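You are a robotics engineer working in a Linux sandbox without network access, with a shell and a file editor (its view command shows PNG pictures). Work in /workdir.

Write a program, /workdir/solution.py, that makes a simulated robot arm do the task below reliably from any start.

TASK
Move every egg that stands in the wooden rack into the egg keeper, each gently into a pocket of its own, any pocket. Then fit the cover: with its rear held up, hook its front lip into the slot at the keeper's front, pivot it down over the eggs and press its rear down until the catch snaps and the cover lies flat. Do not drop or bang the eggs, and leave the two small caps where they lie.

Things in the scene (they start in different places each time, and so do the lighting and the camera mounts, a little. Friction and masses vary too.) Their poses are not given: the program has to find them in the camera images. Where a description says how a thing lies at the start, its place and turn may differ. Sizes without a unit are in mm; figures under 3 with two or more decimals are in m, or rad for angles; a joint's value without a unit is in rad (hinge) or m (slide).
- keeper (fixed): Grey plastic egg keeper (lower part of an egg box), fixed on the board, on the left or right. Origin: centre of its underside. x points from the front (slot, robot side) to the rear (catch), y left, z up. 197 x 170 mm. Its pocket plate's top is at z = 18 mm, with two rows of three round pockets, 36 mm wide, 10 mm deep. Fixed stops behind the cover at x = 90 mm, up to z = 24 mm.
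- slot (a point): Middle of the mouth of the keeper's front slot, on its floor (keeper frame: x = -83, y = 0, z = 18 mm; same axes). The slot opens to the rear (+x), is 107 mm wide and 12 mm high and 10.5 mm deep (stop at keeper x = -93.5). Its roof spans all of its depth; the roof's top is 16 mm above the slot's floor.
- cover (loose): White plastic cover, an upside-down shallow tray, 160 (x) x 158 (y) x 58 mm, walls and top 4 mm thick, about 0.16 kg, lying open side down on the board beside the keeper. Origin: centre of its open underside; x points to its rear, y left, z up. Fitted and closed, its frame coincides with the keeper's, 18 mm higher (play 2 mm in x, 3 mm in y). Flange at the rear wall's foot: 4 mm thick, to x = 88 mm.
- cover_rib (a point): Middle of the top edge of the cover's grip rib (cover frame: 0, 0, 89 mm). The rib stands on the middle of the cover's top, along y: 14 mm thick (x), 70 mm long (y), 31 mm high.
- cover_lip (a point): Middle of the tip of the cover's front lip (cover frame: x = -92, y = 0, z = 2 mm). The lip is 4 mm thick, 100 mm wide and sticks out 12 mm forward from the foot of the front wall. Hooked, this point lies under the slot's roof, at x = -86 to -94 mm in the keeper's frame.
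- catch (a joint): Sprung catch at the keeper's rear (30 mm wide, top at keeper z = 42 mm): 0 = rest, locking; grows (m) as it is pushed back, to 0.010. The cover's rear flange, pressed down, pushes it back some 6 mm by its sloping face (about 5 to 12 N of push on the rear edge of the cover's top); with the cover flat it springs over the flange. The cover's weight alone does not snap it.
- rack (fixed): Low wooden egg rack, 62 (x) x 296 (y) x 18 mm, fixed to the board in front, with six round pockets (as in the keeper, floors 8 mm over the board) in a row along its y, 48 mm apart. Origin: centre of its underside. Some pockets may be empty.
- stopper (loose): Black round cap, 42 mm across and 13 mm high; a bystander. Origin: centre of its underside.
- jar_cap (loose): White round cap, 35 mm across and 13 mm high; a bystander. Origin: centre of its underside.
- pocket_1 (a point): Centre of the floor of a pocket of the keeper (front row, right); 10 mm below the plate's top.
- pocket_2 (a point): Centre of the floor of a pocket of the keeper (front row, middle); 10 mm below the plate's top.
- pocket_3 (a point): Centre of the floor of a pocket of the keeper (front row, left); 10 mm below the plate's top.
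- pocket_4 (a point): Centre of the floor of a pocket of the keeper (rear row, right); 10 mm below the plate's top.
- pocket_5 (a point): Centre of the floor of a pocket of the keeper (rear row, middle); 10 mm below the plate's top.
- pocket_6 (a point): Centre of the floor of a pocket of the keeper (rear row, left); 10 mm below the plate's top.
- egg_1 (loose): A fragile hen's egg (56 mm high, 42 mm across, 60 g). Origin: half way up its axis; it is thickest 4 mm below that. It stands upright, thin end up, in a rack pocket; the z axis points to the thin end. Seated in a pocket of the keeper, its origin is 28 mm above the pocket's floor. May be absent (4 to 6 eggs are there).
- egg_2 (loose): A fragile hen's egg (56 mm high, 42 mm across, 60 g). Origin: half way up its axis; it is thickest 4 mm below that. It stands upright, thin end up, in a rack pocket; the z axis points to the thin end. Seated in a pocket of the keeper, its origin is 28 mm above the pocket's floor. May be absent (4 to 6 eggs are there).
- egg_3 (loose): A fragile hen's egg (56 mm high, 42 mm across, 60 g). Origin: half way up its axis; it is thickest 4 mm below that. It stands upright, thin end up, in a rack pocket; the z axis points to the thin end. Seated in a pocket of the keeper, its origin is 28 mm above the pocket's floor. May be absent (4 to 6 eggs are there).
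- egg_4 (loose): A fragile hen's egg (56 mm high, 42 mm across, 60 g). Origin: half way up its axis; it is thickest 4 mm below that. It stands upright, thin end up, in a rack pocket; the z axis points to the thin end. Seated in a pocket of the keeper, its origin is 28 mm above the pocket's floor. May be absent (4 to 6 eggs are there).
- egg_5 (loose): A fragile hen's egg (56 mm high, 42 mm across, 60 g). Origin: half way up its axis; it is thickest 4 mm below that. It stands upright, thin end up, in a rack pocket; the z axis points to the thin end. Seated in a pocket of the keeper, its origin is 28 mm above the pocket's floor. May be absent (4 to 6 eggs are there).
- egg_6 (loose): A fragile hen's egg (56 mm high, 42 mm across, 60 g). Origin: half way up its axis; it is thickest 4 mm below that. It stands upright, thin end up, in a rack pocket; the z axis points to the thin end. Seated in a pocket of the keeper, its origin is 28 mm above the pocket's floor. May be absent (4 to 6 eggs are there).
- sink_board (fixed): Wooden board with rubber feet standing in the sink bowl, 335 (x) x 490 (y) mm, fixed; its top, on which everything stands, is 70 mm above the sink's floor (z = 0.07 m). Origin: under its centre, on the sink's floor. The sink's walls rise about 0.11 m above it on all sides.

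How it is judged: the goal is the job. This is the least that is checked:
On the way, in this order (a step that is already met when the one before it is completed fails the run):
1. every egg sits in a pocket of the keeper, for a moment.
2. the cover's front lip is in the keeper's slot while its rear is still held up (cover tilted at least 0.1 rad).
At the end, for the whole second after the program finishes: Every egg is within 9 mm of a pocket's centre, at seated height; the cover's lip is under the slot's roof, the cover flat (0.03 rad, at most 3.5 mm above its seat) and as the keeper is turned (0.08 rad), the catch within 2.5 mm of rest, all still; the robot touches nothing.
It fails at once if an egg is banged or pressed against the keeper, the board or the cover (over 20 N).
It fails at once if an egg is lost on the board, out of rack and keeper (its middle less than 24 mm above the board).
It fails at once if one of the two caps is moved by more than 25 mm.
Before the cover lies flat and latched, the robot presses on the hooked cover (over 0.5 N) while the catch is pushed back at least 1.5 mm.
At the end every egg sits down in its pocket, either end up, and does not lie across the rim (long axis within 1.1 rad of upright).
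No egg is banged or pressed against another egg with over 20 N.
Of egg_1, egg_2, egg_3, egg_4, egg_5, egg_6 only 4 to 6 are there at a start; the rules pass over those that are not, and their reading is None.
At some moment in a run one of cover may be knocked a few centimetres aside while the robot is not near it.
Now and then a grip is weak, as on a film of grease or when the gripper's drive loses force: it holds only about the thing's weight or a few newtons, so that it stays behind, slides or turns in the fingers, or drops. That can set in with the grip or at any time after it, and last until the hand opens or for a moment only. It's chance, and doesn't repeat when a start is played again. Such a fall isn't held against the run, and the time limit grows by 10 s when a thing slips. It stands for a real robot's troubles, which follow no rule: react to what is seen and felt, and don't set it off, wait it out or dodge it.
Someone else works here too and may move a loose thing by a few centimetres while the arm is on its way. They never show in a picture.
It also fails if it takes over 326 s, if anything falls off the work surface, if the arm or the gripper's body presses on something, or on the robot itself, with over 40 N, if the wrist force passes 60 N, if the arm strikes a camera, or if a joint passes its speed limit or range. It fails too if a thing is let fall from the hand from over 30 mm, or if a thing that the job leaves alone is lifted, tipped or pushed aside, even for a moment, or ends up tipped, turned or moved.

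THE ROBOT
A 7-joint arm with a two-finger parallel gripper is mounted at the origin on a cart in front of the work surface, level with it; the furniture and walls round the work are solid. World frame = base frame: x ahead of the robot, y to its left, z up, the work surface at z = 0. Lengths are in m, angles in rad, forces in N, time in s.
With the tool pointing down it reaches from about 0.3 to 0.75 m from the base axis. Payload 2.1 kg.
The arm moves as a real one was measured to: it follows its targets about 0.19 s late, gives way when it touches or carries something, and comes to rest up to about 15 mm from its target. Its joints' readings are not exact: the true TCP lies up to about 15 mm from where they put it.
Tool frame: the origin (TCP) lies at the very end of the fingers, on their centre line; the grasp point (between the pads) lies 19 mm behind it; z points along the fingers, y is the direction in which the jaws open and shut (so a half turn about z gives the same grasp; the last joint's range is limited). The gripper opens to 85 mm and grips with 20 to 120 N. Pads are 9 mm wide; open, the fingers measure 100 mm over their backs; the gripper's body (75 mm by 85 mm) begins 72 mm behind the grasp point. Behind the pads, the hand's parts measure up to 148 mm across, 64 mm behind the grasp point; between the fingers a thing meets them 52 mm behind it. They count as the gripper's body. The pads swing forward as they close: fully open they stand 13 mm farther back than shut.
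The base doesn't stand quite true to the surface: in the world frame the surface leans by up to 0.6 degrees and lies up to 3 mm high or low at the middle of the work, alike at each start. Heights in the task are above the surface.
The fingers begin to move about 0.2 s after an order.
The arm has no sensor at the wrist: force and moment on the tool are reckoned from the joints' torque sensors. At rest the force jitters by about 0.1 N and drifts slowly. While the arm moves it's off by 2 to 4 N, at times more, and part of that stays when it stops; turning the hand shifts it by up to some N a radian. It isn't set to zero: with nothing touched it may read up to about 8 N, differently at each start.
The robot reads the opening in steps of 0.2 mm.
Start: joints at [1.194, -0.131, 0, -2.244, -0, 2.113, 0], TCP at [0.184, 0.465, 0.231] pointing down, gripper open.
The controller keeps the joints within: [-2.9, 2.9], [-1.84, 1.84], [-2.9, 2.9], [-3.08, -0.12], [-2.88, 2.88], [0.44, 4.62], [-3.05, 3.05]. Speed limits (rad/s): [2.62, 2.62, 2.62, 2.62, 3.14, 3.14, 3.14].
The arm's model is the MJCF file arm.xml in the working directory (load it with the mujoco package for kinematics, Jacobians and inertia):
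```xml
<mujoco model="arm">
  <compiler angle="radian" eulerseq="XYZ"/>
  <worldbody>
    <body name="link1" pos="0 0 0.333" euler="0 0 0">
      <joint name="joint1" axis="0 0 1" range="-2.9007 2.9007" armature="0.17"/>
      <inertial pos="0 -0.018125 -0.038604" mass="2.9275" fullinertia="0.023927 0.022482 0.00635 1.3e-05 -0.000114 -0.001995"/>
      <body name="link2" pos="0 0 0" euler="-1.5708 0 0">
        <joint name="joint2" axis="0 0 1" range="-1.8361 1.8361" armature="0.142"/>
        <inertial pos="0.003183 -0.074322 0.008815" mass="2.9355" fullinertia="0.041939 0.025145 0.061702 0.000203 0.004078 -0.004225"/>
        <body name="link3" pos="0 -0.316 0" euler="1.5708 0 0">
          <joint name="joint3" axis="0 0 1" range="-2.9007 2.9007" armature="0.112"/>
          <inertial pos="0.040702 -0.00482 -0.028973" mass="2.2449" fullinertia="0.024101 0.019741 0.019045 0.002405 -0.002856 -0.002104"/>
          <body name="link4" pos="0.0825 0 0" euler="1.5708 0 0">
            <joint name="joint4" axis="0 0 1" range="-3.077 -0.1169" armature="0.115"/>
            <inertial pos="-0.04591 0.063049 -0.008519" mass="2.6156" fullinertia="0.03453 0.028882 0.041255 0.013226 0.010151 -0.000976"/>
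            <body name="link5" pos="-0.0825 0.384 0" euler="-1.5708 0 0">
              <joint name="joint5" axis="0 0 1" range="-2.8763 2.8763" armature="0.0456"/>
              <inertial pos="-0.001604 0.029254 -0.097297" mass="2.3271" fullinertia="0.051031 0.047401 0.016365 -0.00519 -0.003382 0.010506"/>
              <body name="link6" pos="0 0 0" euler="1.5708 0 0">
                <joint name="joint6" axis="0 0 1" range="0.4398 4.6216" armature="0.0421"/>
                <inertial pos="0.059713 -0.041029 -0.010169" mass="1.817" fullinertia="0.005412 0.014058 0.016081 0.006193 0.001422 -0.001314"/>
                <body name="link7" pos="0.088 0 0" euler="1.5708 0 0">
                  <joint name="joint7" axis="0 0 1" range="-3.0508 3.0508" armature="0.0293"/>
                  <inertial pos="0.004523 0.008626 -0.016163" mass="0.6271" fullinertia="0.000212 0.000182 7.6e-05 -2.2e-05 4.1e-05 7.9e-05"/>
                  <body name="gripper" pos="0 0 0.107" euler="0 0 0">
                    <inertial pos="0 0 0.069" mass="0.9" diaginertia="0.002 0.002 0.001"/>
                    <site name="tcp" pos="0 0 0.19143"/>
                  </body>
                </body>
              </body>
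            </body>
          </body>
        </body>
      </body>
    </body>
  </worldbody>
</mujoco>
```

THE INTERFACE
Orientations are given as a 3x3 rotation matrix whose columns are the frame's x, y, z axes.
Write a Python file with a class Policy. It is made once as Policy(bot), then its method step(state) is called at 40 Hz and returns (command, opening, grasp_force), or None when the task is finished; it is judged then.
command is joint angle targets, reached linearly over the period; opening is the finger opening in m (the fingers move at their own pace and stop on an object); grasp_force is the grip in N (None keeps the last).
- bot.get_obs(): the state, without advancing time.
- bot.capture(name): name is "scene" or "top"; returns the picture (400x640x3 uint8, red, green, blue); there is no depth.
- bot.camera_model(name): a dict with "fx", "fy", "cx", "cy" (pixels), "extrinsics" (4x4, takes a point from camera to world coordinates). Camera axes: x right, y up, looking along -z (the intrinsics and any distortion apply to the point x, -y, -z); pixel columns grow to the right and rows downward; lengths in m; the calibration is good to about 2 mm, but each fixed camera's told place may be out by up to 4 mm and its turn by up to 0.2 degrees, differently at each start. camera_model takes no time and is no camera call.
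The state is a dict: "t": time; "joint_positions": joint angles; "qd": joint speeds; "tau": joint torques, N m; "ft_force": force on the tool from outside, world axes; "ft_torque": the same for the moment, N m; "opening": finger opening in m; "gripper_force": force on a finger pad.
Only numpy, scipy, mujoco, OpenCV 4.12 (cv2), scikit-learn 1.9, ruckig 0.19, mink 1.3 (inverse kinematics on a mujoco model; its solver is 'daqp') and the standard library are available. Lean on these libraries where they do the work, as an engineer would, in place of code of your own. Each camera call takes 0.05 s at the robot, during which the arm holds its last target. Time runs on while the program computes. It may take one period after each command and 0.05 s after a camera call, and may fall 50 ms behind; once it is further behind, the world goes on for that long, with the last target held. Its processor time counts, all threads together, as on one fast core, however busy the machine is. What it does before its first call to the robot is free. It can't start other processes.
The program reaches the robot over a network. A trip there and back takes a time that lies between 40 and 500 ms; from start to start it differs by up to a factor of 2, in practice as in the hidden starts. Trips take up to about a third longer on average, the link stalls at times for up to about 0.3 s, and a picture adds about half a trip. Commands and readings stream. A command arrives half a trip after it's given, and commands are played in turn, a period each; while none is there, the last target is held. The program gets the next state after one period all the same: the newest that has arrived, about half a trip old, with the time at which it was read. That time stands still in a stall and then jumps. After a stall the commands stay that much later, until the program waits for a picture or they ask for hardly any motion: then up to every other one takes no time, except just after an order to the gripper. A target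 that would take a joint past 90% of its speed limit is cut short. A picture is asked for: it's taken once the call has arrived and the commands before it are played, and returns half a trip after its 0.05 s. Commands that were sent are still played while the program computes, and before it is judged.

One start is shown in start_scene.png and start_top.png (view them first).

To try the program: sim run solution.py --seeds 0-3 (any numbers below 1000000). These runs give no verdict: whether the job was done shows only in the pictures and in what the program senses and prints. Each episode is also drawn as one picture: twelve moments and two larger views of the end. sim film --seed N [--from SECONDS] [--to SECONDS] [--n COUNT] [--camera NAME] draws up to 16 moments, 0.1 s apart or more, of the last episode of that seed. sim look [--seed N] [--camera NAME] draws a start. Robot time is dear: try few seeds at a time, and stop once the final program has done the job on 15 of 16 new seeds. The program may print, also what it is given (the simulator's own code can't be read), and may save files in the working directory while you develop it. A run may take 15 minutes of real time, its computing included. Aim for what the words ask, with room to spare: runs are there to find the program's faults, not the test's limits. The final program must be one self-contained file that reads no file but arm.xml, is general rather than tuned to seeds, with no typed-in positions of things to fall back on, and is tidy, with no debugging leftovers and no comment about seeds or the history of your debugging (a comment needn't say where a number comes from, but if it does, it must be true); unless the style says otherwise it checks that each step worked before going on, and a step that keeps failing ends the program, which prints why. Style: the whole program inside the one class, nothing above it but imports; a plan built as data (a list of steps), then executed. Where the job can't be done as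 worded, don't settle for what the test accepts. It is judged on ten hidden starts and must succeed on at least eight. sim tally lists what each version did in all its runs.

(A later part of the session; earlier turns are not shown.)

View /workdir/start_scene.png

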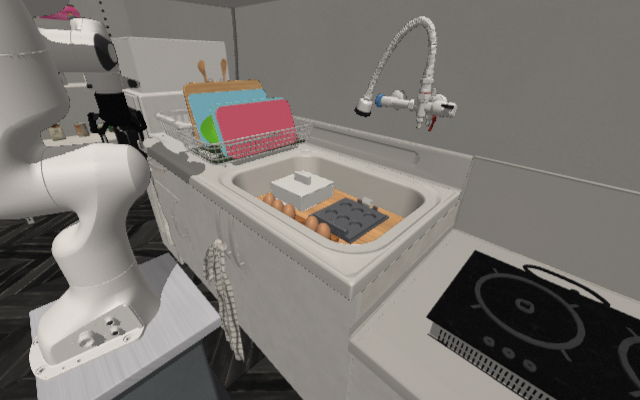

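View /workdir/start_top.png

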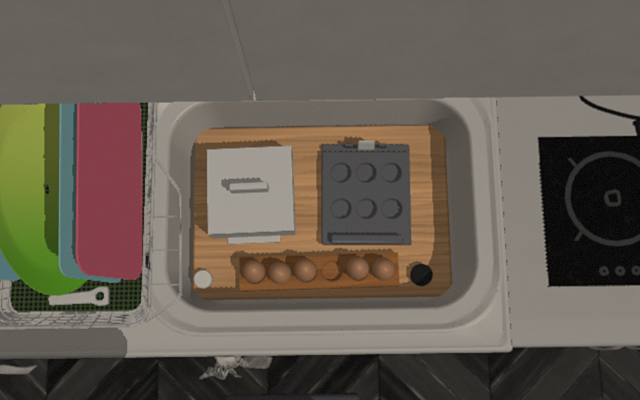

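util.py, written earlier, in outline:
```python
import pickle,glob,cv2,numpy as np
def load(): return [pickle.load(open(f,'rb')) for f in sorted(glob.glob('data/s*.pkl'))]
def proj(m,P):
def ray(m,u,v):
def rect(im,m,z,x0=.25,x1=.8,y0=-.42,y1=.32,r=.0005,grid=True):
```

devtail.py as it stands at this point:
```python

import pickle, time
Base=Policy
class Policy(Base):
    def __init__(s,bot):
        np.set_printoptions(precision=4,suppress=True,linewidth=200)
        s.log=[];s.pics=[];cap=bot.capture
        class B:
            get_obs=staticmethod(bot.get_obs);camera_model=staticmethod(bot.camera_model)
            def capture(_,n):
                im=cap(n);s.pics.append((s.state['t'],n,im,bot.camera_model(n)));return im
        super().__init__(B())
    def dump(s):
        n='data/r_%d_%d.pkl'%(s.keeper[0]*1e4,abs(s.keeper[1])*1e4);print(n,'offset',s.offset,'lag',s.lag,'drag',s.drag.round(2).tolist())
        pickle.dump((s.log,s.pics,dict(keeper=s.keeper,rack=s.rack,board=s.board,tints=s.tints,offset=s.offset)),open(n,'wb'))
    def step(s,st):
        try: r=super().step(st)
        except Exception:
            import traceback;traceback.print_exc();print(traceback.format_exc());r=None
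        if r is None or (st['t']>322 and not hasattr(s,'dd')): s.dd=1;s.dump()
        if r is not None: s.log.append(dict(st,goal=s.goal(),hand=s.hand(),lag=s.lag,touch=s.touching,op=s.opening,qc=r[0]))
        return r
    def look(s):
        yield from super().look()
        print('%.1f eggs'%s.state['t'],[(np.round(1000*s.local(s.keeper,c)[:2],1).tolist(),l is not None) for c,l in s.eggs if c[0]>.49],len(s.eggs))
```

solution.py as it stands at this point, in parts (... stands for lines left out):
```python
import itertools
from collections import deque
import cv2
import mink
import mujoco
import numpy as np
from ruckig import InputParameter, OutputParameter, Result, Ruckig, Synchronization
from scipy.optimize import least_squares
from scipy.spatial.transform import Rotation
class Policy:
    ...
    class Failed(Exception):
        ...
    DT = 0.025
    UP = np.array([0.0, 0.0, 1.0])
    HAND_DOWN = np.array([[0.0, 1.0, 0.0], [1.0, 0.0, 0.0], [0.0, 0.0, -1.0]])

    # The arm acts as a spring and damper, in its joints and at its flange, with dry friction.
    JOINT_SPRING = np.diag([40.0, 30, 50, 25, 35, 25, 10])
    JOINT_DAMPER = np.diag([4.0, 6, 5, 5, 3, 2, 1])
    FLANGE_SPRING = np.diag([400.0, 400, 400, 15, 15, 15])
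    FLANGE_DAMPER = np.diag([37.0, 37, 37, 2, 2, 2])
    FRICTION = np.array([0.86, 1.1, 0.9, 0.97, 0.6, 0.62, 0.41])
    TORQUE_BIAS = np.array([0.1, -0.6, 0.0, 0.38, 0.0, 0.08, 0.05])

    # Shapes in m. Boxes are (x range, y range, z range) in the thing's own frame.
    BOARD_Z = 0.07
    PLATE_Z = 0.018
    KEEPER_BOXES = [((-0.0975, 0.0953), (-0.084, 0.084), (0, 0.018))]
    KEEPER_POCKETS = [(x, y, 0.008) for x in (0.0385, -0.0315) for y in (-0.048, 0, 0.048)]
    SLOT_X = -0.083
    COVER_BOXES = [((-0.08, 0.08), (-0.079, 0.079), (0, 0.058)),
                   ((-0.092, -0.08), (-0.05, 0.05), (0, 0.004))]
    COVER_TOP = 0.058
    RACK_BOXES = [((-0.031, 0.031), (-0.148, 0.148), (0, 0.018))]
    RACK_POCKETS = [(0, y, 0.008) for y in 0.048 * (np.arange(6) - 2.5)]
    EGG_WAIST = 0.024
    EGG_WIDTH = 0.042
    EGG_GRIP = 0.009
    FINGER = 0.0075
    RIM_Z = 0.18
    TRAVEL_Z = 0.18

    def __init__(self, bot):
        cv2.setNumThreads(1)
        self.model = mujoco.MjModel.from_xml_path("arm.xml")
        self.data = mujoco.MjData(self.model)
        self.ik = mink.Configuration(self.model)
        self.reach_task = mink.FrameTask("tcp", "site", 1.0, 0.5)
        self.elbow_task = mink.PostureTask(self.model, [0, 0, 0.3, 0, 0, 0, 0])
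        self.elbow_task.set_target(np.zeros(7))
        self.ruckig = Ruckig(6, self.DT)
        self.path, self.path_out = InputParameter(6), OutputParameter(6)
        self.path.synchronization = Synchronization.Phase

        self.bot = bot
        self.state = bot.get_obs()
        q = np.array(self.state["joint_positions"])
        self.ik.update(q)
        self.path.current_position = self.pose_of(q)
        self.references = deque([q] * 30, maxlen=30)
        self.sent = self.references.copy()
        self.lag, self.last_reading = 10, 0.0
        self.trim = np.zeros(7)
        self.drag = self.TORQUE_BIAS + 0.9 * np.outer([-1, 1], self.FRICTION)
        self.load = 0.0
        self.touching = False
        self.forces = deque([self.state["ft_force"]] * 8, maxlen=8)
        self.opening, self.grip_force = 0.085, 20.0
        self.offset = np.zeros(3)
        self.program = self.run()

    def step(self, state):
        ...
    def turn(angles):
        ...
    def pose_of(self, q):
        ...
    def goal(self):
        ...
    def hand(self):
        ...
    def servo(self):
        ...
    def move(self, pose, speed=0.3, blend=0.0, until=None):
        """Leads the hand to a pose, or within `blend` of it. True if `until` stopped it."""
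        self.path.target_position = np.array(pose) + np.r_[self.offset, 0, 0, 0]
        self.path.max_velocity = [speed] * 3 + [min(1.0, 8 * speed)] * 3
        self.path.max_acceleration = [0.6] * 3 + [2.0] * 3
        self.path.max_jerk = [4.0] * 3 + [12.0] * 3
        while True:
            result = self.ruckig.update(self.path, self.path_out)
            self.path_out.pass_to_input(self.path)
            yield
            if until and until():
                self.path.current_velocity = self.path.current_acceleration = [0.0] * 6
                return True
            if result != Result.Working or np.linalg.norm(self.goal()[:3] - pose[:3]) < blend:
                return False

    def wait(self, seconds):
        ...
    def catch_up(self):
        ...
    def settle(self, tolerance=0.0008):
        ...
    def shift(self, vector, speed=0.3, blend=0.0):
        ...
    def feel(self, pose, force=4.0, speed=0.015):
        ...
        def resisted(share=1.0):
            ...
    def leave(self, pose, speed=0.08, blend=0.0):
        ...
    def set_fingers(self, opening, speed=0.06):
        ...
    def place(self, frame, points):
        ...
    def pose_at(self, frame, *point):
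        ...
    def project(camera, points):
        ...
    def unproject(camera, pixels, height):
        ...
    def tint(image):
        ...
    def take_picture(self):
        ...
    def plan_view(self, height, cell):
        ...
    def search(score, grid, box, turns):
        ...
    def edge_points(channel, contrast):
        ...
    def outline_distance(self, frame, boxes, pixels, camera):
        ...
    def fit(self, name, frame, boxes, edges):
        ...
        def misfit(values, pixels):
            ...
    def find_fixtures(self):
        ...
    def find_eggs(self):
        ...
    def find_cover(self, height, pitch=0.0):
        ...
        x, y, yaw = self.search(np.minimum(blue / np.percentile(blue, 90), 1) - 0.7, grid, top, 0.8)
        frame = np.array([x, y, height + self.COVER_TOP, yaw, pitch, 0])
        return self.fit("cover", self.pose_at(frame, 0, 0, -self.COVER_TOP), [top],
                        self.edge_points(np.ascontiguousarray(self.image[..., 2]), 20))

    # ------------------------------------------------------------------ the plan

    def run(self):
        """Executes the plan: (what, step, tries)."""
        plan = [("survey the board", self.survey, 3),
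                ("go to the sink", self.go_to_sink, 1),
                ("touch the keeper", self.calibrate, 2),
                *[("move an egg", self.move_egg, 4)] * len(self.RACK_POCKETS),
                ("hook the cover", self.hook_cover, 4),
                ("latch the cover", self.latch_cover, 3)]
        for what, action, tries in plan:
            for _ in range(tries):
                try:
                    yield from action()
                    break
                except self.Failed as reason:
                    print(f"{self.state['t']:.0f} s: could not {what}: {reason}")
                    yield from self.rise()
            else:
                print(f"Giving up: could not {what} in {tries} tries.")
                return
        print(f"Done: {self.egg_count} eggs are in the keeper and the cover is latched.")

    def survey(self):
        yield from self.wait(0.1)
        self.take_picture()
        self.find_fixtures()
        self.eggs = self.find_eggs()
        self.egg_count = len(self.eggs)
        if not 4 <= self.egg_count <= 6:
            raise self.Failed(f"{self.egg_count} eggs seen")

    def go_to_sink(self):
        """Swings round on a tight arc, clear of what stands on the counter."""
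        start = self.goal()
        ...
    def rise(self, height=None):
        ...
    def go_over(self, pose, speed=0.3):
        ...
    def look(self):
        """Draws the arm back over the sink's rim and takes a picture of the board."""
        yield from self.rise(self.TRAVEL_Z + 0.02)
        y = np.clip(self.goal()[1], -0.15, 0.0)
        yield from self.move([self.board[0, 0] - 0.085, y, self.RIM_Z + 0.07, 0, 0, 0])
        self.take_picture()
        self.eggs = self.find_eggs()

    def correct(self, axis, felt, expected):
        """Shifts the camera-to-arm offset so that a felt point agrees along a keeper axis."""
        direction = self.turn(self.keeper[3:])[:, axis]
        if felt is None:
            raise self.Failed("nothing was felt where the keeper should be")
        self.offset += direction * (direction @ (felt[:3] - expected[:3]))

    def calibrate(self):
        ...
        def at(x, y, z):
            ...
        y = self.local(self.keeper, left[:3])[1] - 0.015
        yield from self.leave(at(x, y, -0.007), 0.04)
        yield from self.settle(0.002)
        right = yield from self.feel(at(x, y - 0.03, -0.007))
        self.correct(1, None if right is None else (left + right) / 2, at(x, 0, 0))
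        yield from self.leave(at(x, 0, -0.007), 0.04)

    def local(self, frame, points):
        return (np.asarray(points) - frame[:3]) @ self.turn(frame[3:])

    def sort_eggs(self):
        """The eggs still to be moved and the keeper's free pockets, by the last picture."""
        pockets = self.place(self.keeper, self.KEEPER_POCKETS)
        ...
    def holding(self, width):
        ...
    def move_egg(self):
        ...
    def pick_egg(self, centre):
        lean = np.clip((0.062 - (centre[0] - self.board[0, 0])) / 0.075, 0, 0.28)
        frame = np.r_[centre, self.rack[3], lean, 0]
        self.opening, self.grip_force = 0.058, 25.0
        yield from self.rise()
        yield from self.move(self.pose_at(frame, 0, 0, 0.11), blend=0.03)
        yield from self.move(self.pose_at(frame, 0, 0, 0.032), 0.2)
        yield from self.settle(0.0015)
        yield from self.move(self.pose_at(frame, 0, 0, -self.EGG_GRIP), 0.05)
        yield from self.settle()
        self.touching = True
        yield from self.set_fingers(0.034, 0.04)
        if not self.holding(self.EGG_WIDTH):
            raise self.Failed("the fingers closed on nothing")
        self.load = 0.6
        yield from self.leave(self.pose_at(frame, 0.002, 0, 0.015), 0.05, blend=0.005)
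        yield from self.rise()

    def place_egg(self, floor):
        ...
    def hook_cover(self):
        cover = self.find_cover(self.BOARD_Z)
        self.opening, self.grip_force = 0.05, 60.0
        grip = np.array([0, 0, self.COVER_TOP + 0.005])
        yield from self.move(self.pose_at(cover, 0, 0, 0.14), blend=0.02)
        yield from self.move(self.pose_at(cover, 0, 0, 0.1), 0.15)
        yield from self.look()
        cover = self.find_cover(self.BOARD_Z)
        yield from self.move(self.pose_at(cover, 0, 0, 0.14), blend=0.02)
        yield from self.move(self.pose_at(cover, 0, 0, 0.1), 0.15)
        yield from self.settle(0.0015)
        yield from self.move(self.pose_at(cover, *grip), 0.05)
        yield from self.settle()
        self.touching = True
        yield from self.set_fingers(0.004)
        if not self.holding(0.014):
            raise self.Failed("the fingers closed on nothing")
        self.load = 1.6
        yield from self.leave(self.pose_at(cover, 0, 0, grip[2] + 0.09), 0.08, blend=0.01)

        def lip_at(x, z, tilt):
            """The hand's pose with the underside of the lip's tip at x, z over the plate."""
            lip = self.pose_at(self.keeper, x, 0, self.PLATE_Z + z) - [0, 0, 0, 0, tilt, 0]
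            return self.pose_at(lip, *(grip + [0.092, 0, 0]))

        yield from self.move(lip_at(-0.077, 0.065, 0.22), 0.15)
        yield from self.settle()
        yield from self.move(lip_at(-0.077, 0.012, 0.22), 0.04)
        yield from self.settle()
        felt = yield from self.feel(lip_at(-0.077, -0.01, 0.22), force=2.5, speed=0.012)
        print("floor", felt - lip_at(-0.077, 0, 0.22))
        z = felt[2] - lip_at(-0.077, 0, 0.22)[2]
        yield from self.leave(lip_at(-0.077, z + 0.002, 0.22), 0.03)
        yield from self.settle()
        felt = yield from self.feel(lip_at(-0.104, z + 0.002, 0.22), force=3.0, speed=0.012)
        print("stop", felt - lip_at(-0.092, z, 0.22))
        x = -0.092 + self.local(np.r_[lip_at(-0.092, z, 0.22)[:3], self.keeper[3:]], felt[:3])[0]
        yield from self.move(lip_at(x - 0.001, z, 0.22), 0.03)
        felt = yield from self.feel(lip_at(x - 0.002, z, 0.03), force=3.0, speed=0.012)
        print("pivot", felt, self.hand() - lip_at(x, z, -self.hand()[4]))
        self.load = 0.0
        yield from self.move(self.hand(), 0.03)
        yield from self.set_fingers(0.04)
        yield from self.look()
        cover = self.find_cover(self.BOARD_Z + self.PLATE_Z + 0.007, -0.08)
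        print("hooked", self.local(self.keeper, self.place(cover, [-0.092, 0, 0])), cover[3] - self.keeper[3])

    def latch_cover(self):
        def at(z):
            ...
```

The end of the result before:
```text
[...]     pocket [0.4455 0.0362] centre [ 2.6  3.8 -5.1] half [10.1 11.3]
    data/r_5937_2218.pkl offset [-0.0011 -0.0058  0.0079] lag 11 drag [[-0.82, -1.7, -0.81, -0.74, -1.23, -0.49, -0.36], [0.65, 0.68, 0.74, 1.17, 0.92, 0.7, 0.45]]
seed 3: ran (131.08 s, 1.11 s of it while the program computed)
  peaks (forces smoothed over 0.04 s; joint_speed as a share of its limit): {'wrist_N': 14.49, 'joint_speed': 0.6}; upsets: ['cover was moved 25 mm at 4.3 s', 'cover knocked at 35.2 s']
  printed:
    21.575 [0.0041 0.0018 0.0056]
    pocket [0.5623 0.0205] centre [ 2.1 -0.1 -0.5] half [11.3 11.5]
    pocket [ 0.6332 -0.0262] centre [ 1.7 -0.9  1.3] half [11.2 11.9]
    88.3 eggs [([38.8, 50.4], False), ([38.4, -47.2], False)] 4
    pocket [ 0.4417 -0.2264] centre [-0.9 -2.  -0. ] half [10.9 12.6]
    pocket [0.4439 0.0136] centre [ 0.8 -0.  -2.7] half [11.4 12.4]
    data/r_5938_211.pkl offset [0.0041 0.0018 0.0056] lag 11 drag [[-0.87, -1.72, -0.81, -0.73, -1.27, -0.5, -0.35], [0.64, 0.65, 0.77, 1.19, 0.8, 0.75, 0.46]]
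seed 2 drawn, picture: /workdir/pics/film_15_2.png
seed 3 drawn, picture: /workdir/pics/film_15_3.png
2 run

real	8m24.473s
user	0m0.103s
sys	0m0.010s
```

```bash
cd /workdir; cat > pl.py <<'E'
from util import *
import sys
L,P,X=pickle.load(open(sys.argv[1],'rb'));a,b=map(float,sys.argv[2:4])
G={k:np.array([l[k] for l in L]) for k in L[0]}
G['e']=G['hand']-G['goal'][np.maximum(np.arange(len(L))-G['lag'],0)]
s=(G['t']>=a)&(G['t']<=b);G={k:v[s] for k,v in G.items()}
plot(G['t'],[('goal',G['goal'][:,:3]),('z',np.c_[G['goal'][:,2],G['hand'][:,2]].clip(0,.2)),('err mm',(1000*G['e'][:,:3]).clip(-6,6)),('ang err',(1000*G['e'][:,3:]).clip(-30,30)),('f',G['ft_force']),('op',np.c_[G['opening'],G['op'],G['touch']*.01]),('gf',np.c_[G['gripper_force'],G['lag']])],'pics/a.png',H=180)
E
python pl.py data/r_5937_2218.pkl 0 90
```

View /workdir/pics/a.png

View /workdir/pics/film_15_2.png

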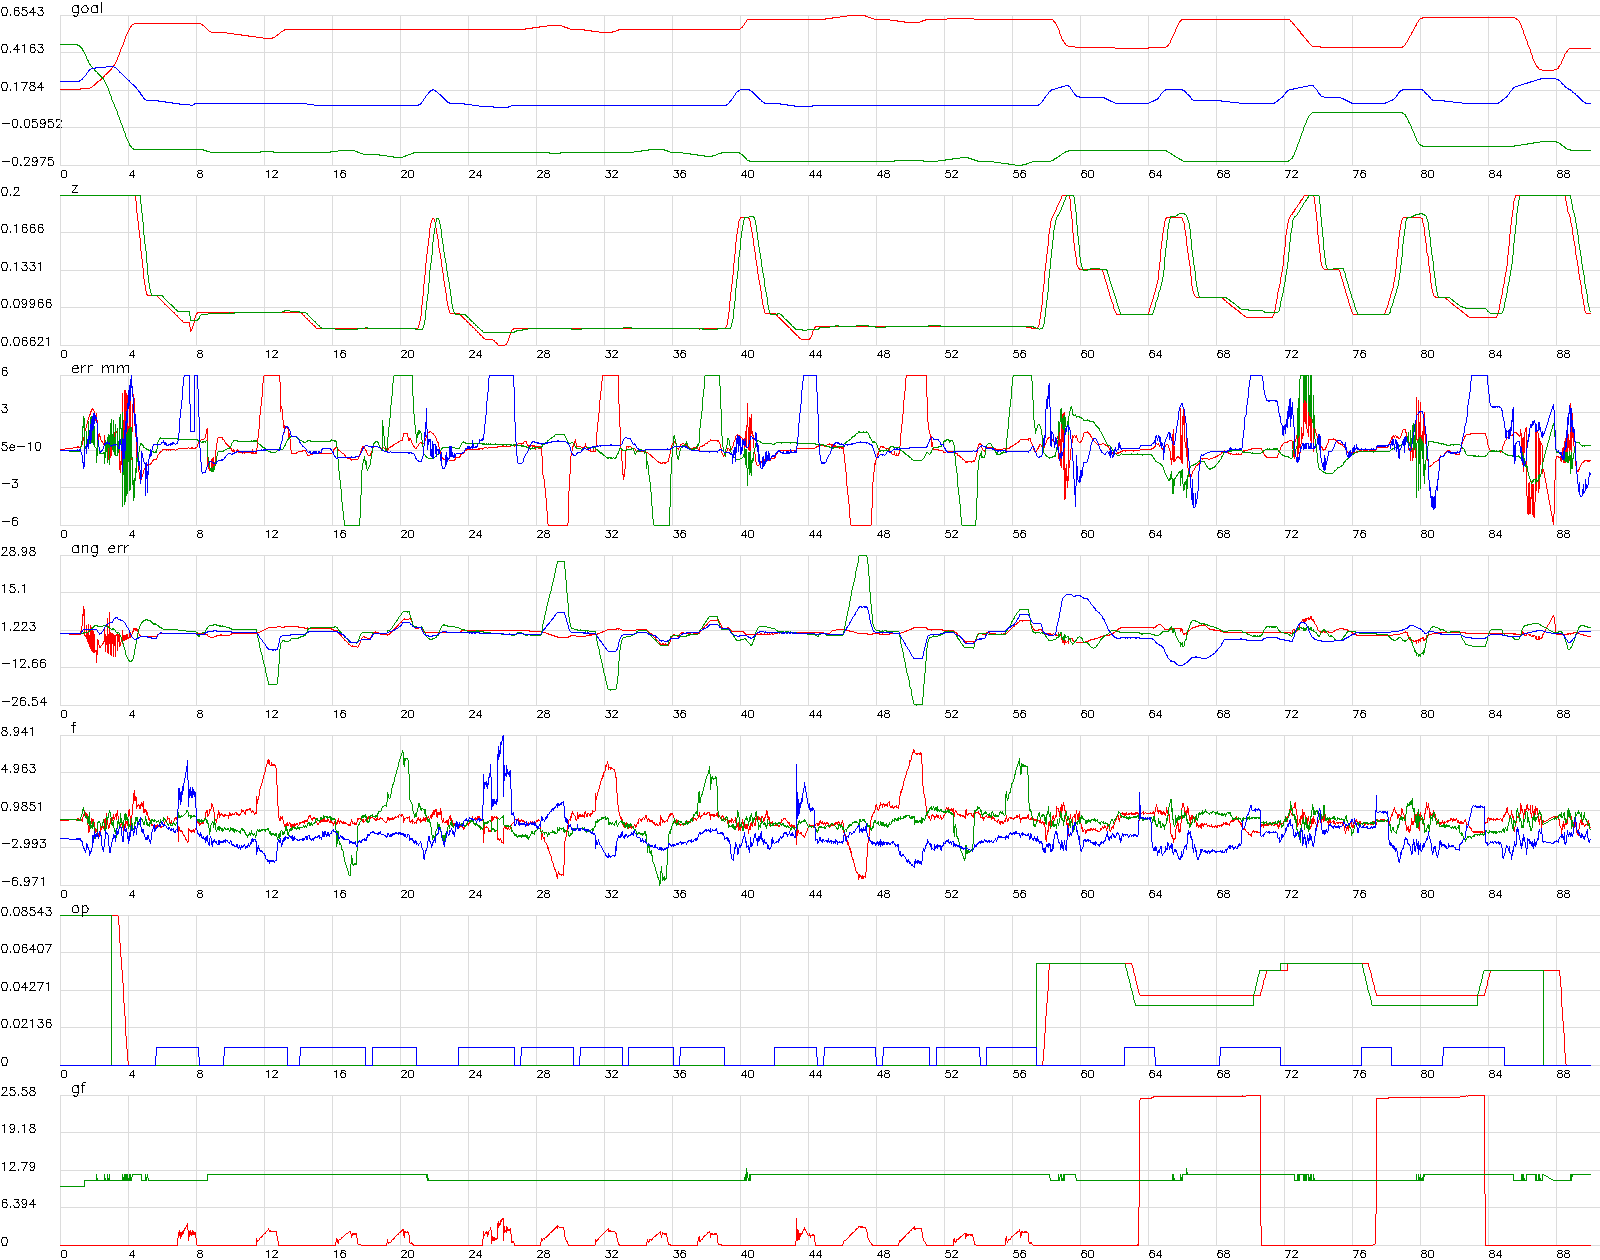

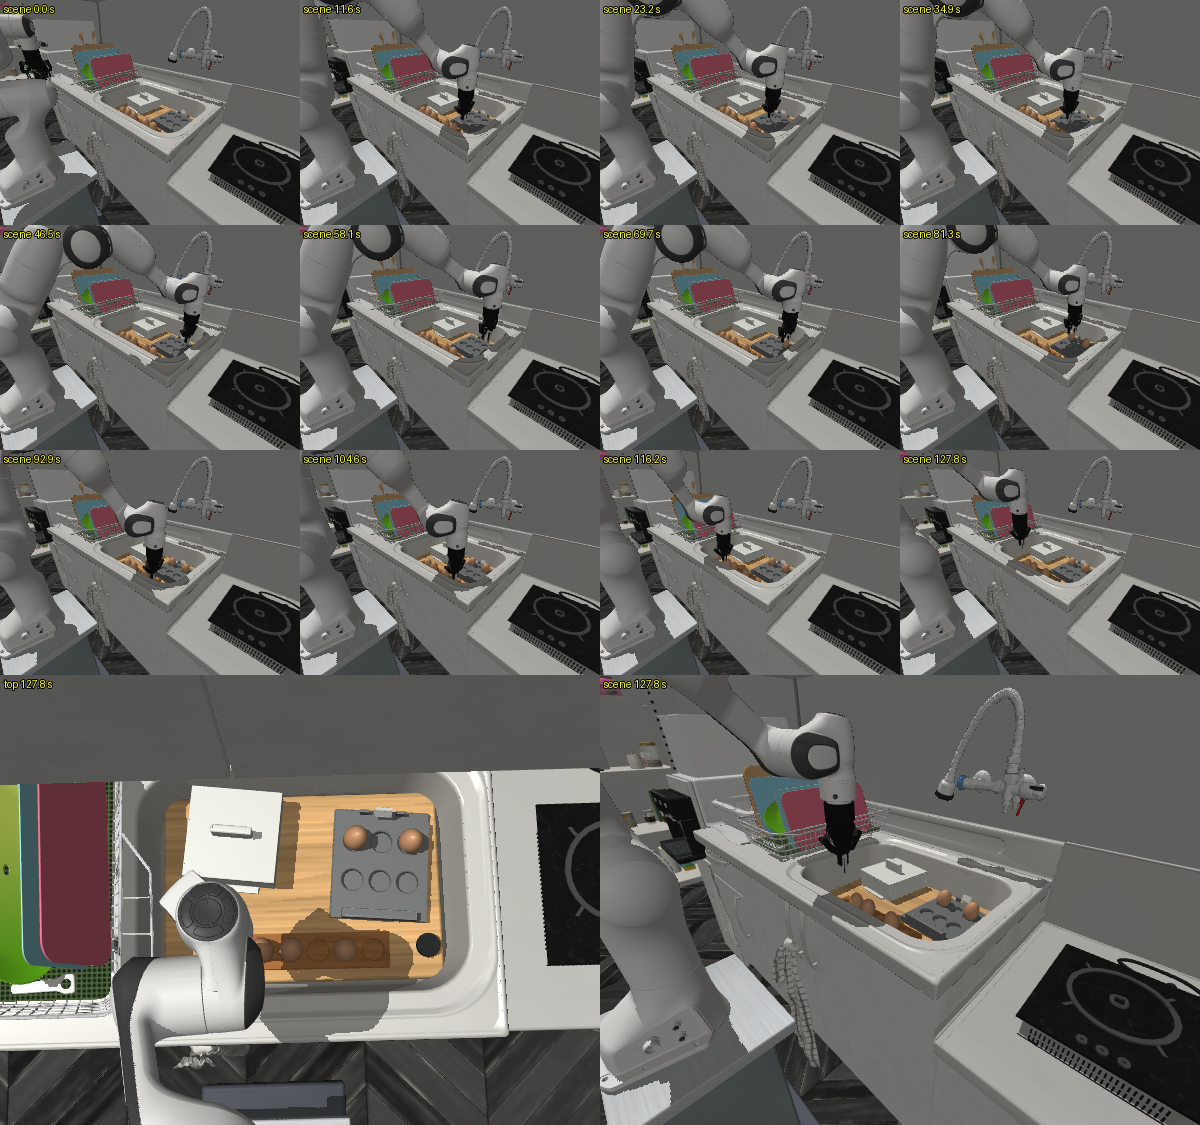

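```bash
cd /workdir; python - <<'E'
s=open('solution.py').read()
def rep(a,b):
    global s
    assert a in s,a
    s=s.replace(a,b)
def between(a,b,new):
    global s
    i=s.index(a);j=s.index(b,i);s=s[:i]+new+s[j:]
between("    FRICTION =","\n    # Shapes","""    DRAG = np.array([[-0.85, -1.7, -0.81, -0.74, -1.2, -0.5, -0.36],    # N m, moving backwards
                     [0.65, 0.66, 0.75, 1.18, 0.85, 0.72, 0.45]])       # and forwards
""")
rep("self.TORQUE_BIAS + 0.9 * np.outer([-1, 1], self.FRICTION)","self.DRAG.copy()")
rep("((-0.0975, 0.0953)","((-0.0965, 0.0965)")
rep("(0.0385, -0.0315)","(0.0397, -0.0303)")
rep("FINGER = 0.0075","FINGER = 0.0065\n    POCKET_PLAY = 0.0113")
rep("        self.offset = np.zeros(3)\n","""        self.error_map = np.zeros((3, 3))
        self.error_covariance = np.diag([0.015, 0.012, 0.012] * 3) ** 2
""")
between("    def goal(","    def servo",'''    def error_terms(self, pose):
        return np.r_[1.0, pose[:2] - self.MID_REACH]

    def arm_error(self, pose):
        """What the arm's readings add to a pose in camera coordinates."""
        return np.r_[self.error_map @ self.error_terms(pose), 0, 0, 0]

    def goal(self):
        """The pose that the hand is being led through now, in camera coordinates."""
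        pose = np.array(self.path.current_position)
        return pose - self.arm_error(pose)

    def hand(self):
        """The pose that the hand was last read to have, in camera coordinates."""
        pose = self.pose_of(self.state["joint_positions"])
        return pose - self.arm_error(pose)

''')
rep("    UP =","    MID_REACH = np.array([0.52, 0.0])\n    UP =")
rep("np.array(pose) + np.r_[self.offset, 0, 0, 0]","pose + self.arm_error(pose)")
between("    def correct(","    def local(",'''    def correct(self, frame, axis, felt, expected, noise=0.0005):
        """Kalman update of the error map: a felt pose's coordinate in a frame is known."""
        if felt is None:
            raise self.Failed("nothing was felt where something should be")
        row = np.kron(self.turn(frame[3:])[:, axis], self.error_terms(felt))
        gain = self.error_covariance @ row / (row @ self.error_covariance @ row + noise ** 2)
        self.error_map += gain.reshape(3, 3) * (self.local(frame, felt[:3])[axis] - expected)
        self.error_covariance -= np.outer(gain, row @ self.error_covariance)

    def feel_pocket(self, frame, floor, tries):
        """From just over a pocket, feels its floor and wall with shut fingers."""
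        def at(x, y, z):
            return self.pose_at(frame, *np.add(floor, [x, y, z]))

        for y in tries:
            yield from self.leave(at(0.002, y, 0.017))
            yield from self.settle(0.002)
            felt = yield from self.feel(at(0.002, y, -0.016), force=3.0)
            if felt is not None and felt[2] < at(0, 0, 0.0055)[2]:
                break
        else:
            raise self.Failed("the fingers found no pocket")
        self.correct(frame, 2, felt, floor[2])
        sides = []
        for side in 1, -1:
            yield from self.leave(at(0, y, 0.003), 0.05)
            yield from self.settle(0.002)
            felt = yield from self.feel(at(0, y + side * 0.04, 0.003), force=3.0)
            if felt is None:
                raise self.Failed("the pocket's wall was not felt")
            sides.append(felt)
            y = self.local(frame, felt[:3])[1] - floor[1] - 0.016
        self.correct(frame, 1, np.mean(sides, axis=0), floor[1])
        yield from self.leave(at(0.002, 0, 0.003), 0.05)
        yield from self.settle(0.002)
        felt = yield from self.feel(at(0.035, 0, 0.003), force=3.0)
        self.correct(frame, 0, felt, floor[0] + self.POCKET_PLAY)
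        yield from self.leave(at(0.002, 0, 0.003), 0.05)
        yield from self.rise()

    def touch_keeper(self):
        """Feels the keeper's plate and slot, which places the hand well enough to feel a pocket."""
        def at(x, y, z):
            return self.pose_at(self.keeper, x, y, self.PLATE_Z + z)

        self.opening = 0.0
        land = np.mean(self.KEEPER_POCKETS[1:3] + self.KEEPER_POCKETS[4:], axis=0)[:2]
        yield from self.move(at(*land, 0.12), blend=0.02)
        yield from self.move(at(*land, 0.025), 0.15)
        yield from self.settle(0.002)
        self.correct(self.keeper, 2, (yield from self.feel(at(*land, -0.028))), self.PLATE_Z)
        yield from self.leave(at(*land, 0.007))
        yield from self.move(at(-0.052, 0, 0.007), 0.1)
        yield from self.settle(0.002)
        felt = yield from self.feel(at(-0.108, 0, 0.007))
        self.correct(self.keeper, 0, felt, self.SLOT_X + self.FINGER, noise=0.001)
        yield from self.feel_pocket(self.keeper, self.KEEPER_POCKETS[4], (0, 0.012, -0.012))

    def touch_rack(self, choose):
        """Feels the empty rack pocket that is nearest to, or farthest from, the keeper."""
        def beside_keeper(floor):
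            return abs(self.place(self.rack, floor)[1] - self.keeper[1])

        empty = [floor for floor in self.RACK_POCKETS
                 if all(np.linalg.norm((self.place(self.rack, floor) - centre)[:2]) > 0.035 for centre, _ in self.eggs)]
        floor = choose(empty, key=beside_keeper)
        self.opening = 0.0
        yield from self.move(self.pose_at(self.rack, *floor[:2], 0.13), blend=0.02)
        yield from self.move(self.pose_at(self.rack, *floor[:2], 0.09), 0.15)
        yield from self.feel_pocket(self.rack, floor, (0,))

''')
between("    def run(","    def survey",'''    def run(self):
        """Executes the plan: (what, step, tries)."""
        yield from self.survey()
        egg = ("move an egg", self.move_egg, 4)
        plan = [("go to the sink", self.go_to_sink, 1),
                ("touch the keeper", self.touch_keeper, 2),
                egg,
                ("touch the rack's near end", lambda: self.touch_rack(min), 2),
                *[egg] * (self.egg_count - 2),
                ("touch the rack's far end", lambda: self.touch_rack(max), 2),
                egg,
                ("hook the cover", self.hook_cover, 1),
                ("latch the cover", self.latch_cover, 1)]
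        for what, action, tries in plan:
            for _ in range(tries):
                try:
                    yield from action()
                    print(f"{self.state['t']:.0f} s", what, self.error_map.ravel() * 1000 if "touch" in what else "")
                    break
                except self.Failed as reason:
                    print(f"{self.state['t']:.0f} s: could not {what}: {reason}")
                    yield from self.look()
            else:
                print(f"Giving up: could not {what} in {tries} tries.")
                return
        print(f"Done: {self.egg_count} eggs are in the keeper and the cover is latched.")

''')
rep("(0.062 - (centre","(0.058 - (centre")
rep('''        yield from self.move(self.pose_at(cover, 0, 0, 0.14), blend=0.02)
        yield from self.move(self.pose_at(cover, 0, 0, 0.1), 0.15)
        yield from self.look()
        cover = self.find_cover(self.BOARD_Z)
''','''        self.bot.capture("scene")
''')
rep('''        yield from self.settle(0.0015)
        yield from self.move(self.pose_at(cover, *grip), 0.05)''','''        self.bot.capture("scene")
        yield from self.settle(0.0015)
        yield from self.move(self.pose_at(cover, *grip), 0.05)''')
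open('solution.py','w').write(s)
d=open('devtail.py').read().replace("'offset',s.offset,","").replace("offset=s.offset","M=s.error_map")
open('devtail.py','w').write(d)
E
cat solution.py devtail.py > dev.py; time sim run dev.py --seeds 0-1
```

```text
seed 0: ran (191.61 s, 3.88 s of it while the program computed)
  peaks (forces smoothed over 0.04 s; joint_speed as a share of its limit): {'wrist_N': 24.1, 'joint_speed': 0.6}; upsets: ['cover knocked at 43.5 s']
  printed:
    3 s go to the sink 
    26 s touch the keeper [ 1.6265 -1.4254 -0.0636 -4.8425 -0.0268  0.6766  7.8913  2.962   0.462 ]
    40.9 eggs [([42.4, -50.7], False)] 6
    41 s move an egg 
    57 s touch the rack's near end [ 0.6943  4.759  -2.2234 -3.5813 -9.039   3.4559  5.7591 16.5196 -4.2752]
    71.1 eggs [([42.4, -50.8], False), ([42.0, -3.3], False)] 6
    71 s move an egg 
    88.0 eggs [([42.4, -50.8], False), ([42.0, -3.3], False), ([40.5, 48.8], False)] 6
    88 s move an egg 
    103.4 eggs [([42.4, -50.7], False), ([42.0, -3.2], False), ([40.6, 48.8], False), ([-31.5, -49.2], False)] 6
    103 s move an egg 
    118.5 eggs [([42.4, -50.8], False), ([42.1, -3.3], False), ([40.6, 48.8], False), ([-31.0, -1.2], False), ([-31.5, -49.2], False)] 6
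    119 s move an egg 
    135 s touch the rack's far end [  1.8125   5.6016   3.1584  -2.4184  -8.009    8.9897   4.3976  16.2916 -10.959 ]
    150.2 eggs [([42.4, -50.7], False), ([42.0, -3.2], False), ([40.6, 48.8], False), ([-31.5, -49.2], False), ([-31.0, -1.2], False), ([-26.9, 48.0], False)] 6
    150 s move an egg 
    floor [ 0.0006 -0.0006 -0.0003 -0.0001 -0.0036 -0.001 ]
    stop [-0.0033  0.0003  0.0048  0.0043 -0.0152 -0.0045]
    pivot [ 0.6011 -0.2203  0.1583 -0.0974 -0.0411 -0.0012] [ 0.0002  0.0011  0.0039  0.0016  0.     -0.0012]
    178.9 eggs [] 0
    hooked [-0.092   0.0011  0.0178] 0.0012066586093212595
    179 s hook the cover 
    press [ 0.0043 -0.0005 -0.0002 -0.0005 -0.0191 -0.0023]
    189.1 eggs [] 0
    latched [0.0005 0.0004 0.018 ] -0.0004298301732698767
    189 s latch the cover 
    Done: 6 eggs are in the keeper and the cover is latched.
    data/r_6068_2219.pkl lag 21 drag [[-0.89, -1.73, -0.62, -0.2, -1.2, -0.35, -0.38], [0.76, 0.03, 0.72, 1.16, 1.06, 0.95, 0.46]]
seed 1: ran (181.37 s, 5.77 s of it while the program computed)
  peaks (forces smoothed over 0.04 s; joint_speed as a share of its limit): {'wrist_N': 20.14, 'joint_speed': 0.6}; upsets: ['cover knocked at 37.6 s']
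  printed:
    3 s go to the sink 
    25 s touch the keeper [ 8.7844 -1.3888 -0.0874 -6.1909 -0.2839  0.0069  5.2311  2.0264  1.6641]
    39.2 eggs [([41.3, -46.9], False)] 6
    39 s move an egg 
    55 s touch the rack's near end [ 8.0854 12.241  -3.1521 -6.5539  6.8639 -1.3869  4.4786 15.354  -1.4563]
    68.5 eggs [([39.8, -1.5], False), ([41.3, -46.9], False)] 6
    68 s move an egg 
    84.6 eggs [([39.2, 51.0], False), ([39.9, -1.5], False), ([41.3, -46.9], False)] 6
    85 s move an egg 
    98.9 eggs [([39.2, 51.0], False), ([-28.6, -47.5], False), ([39.8, -1.4], False), ([41.3, -46.9], False)] 6
    99 s move an egg 
    113.2 eggs [([39.2, 51.0], False), ([39.8, -1.5], False), ([41.3, -46.9], False), ([-28.6, -47.5], False), ([-31.0, -0.2], False)] 6
    113 s move an egg 
    128 s touch the rack's far end [ 7.9752 13.7583  5.1173 -6.6288  8.9059  7.8218  4.6182 14.8934 -7.5879]
    142.7 eggs [([39.2, 51.0], False), ([-32.6, 48.8], False), ([39.9, -1.4], False), ([41.4, -46.9], False), ([-28.6, -47.5], False), ([-30.9, -0.2], False)] 6
    143 s move an egg 
    floor [ 0.0005 -0.0007 -0.0011 -0.0008 -0.0031 -0.0016]
    stop [-0.0031 -0.0006  0.0048  0.0055 -0.019  -0.0057]
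    pivot [ 0.5799  0.0056  0.1575  0.09   -0.0421 -0.0005] [ 0.0002 -0.0001  0.0038  0.0022  0.     -0.0005]
    168.5 eggs [] 0
    hooked [-0.0913 -0.001   0.0178] 0.00013507813952200187
    168 s hook the cover 
    press [ 0.0055  0.0003  0.0076  0.0003 -0.0236 -0.0008]
    178.5 eggs [] 0
    latched [-0.0029 -0.0005  0.018 ] 0.0016946454306451253
    179 s latch the cover 
    Done: 6 eggs are in the keeper and the cover is latched.
    data/r_5854_62.pkl lag 12 drag [[-0.98, -1.87, -0.68, -0.21, -1.31, -0.4, -0.36], [0.72, 0.04, 0.71, 1.29, 1.01, 0.9, 0.47]]
seed 0 drawn, picture: /workdir/pics/film_17_0.png
seed 1 drawn, picture: /workdir/pics/film_17_1.png
2 run

real	12m23.412s
user	0m0.041s
sys	0m0.042s
```

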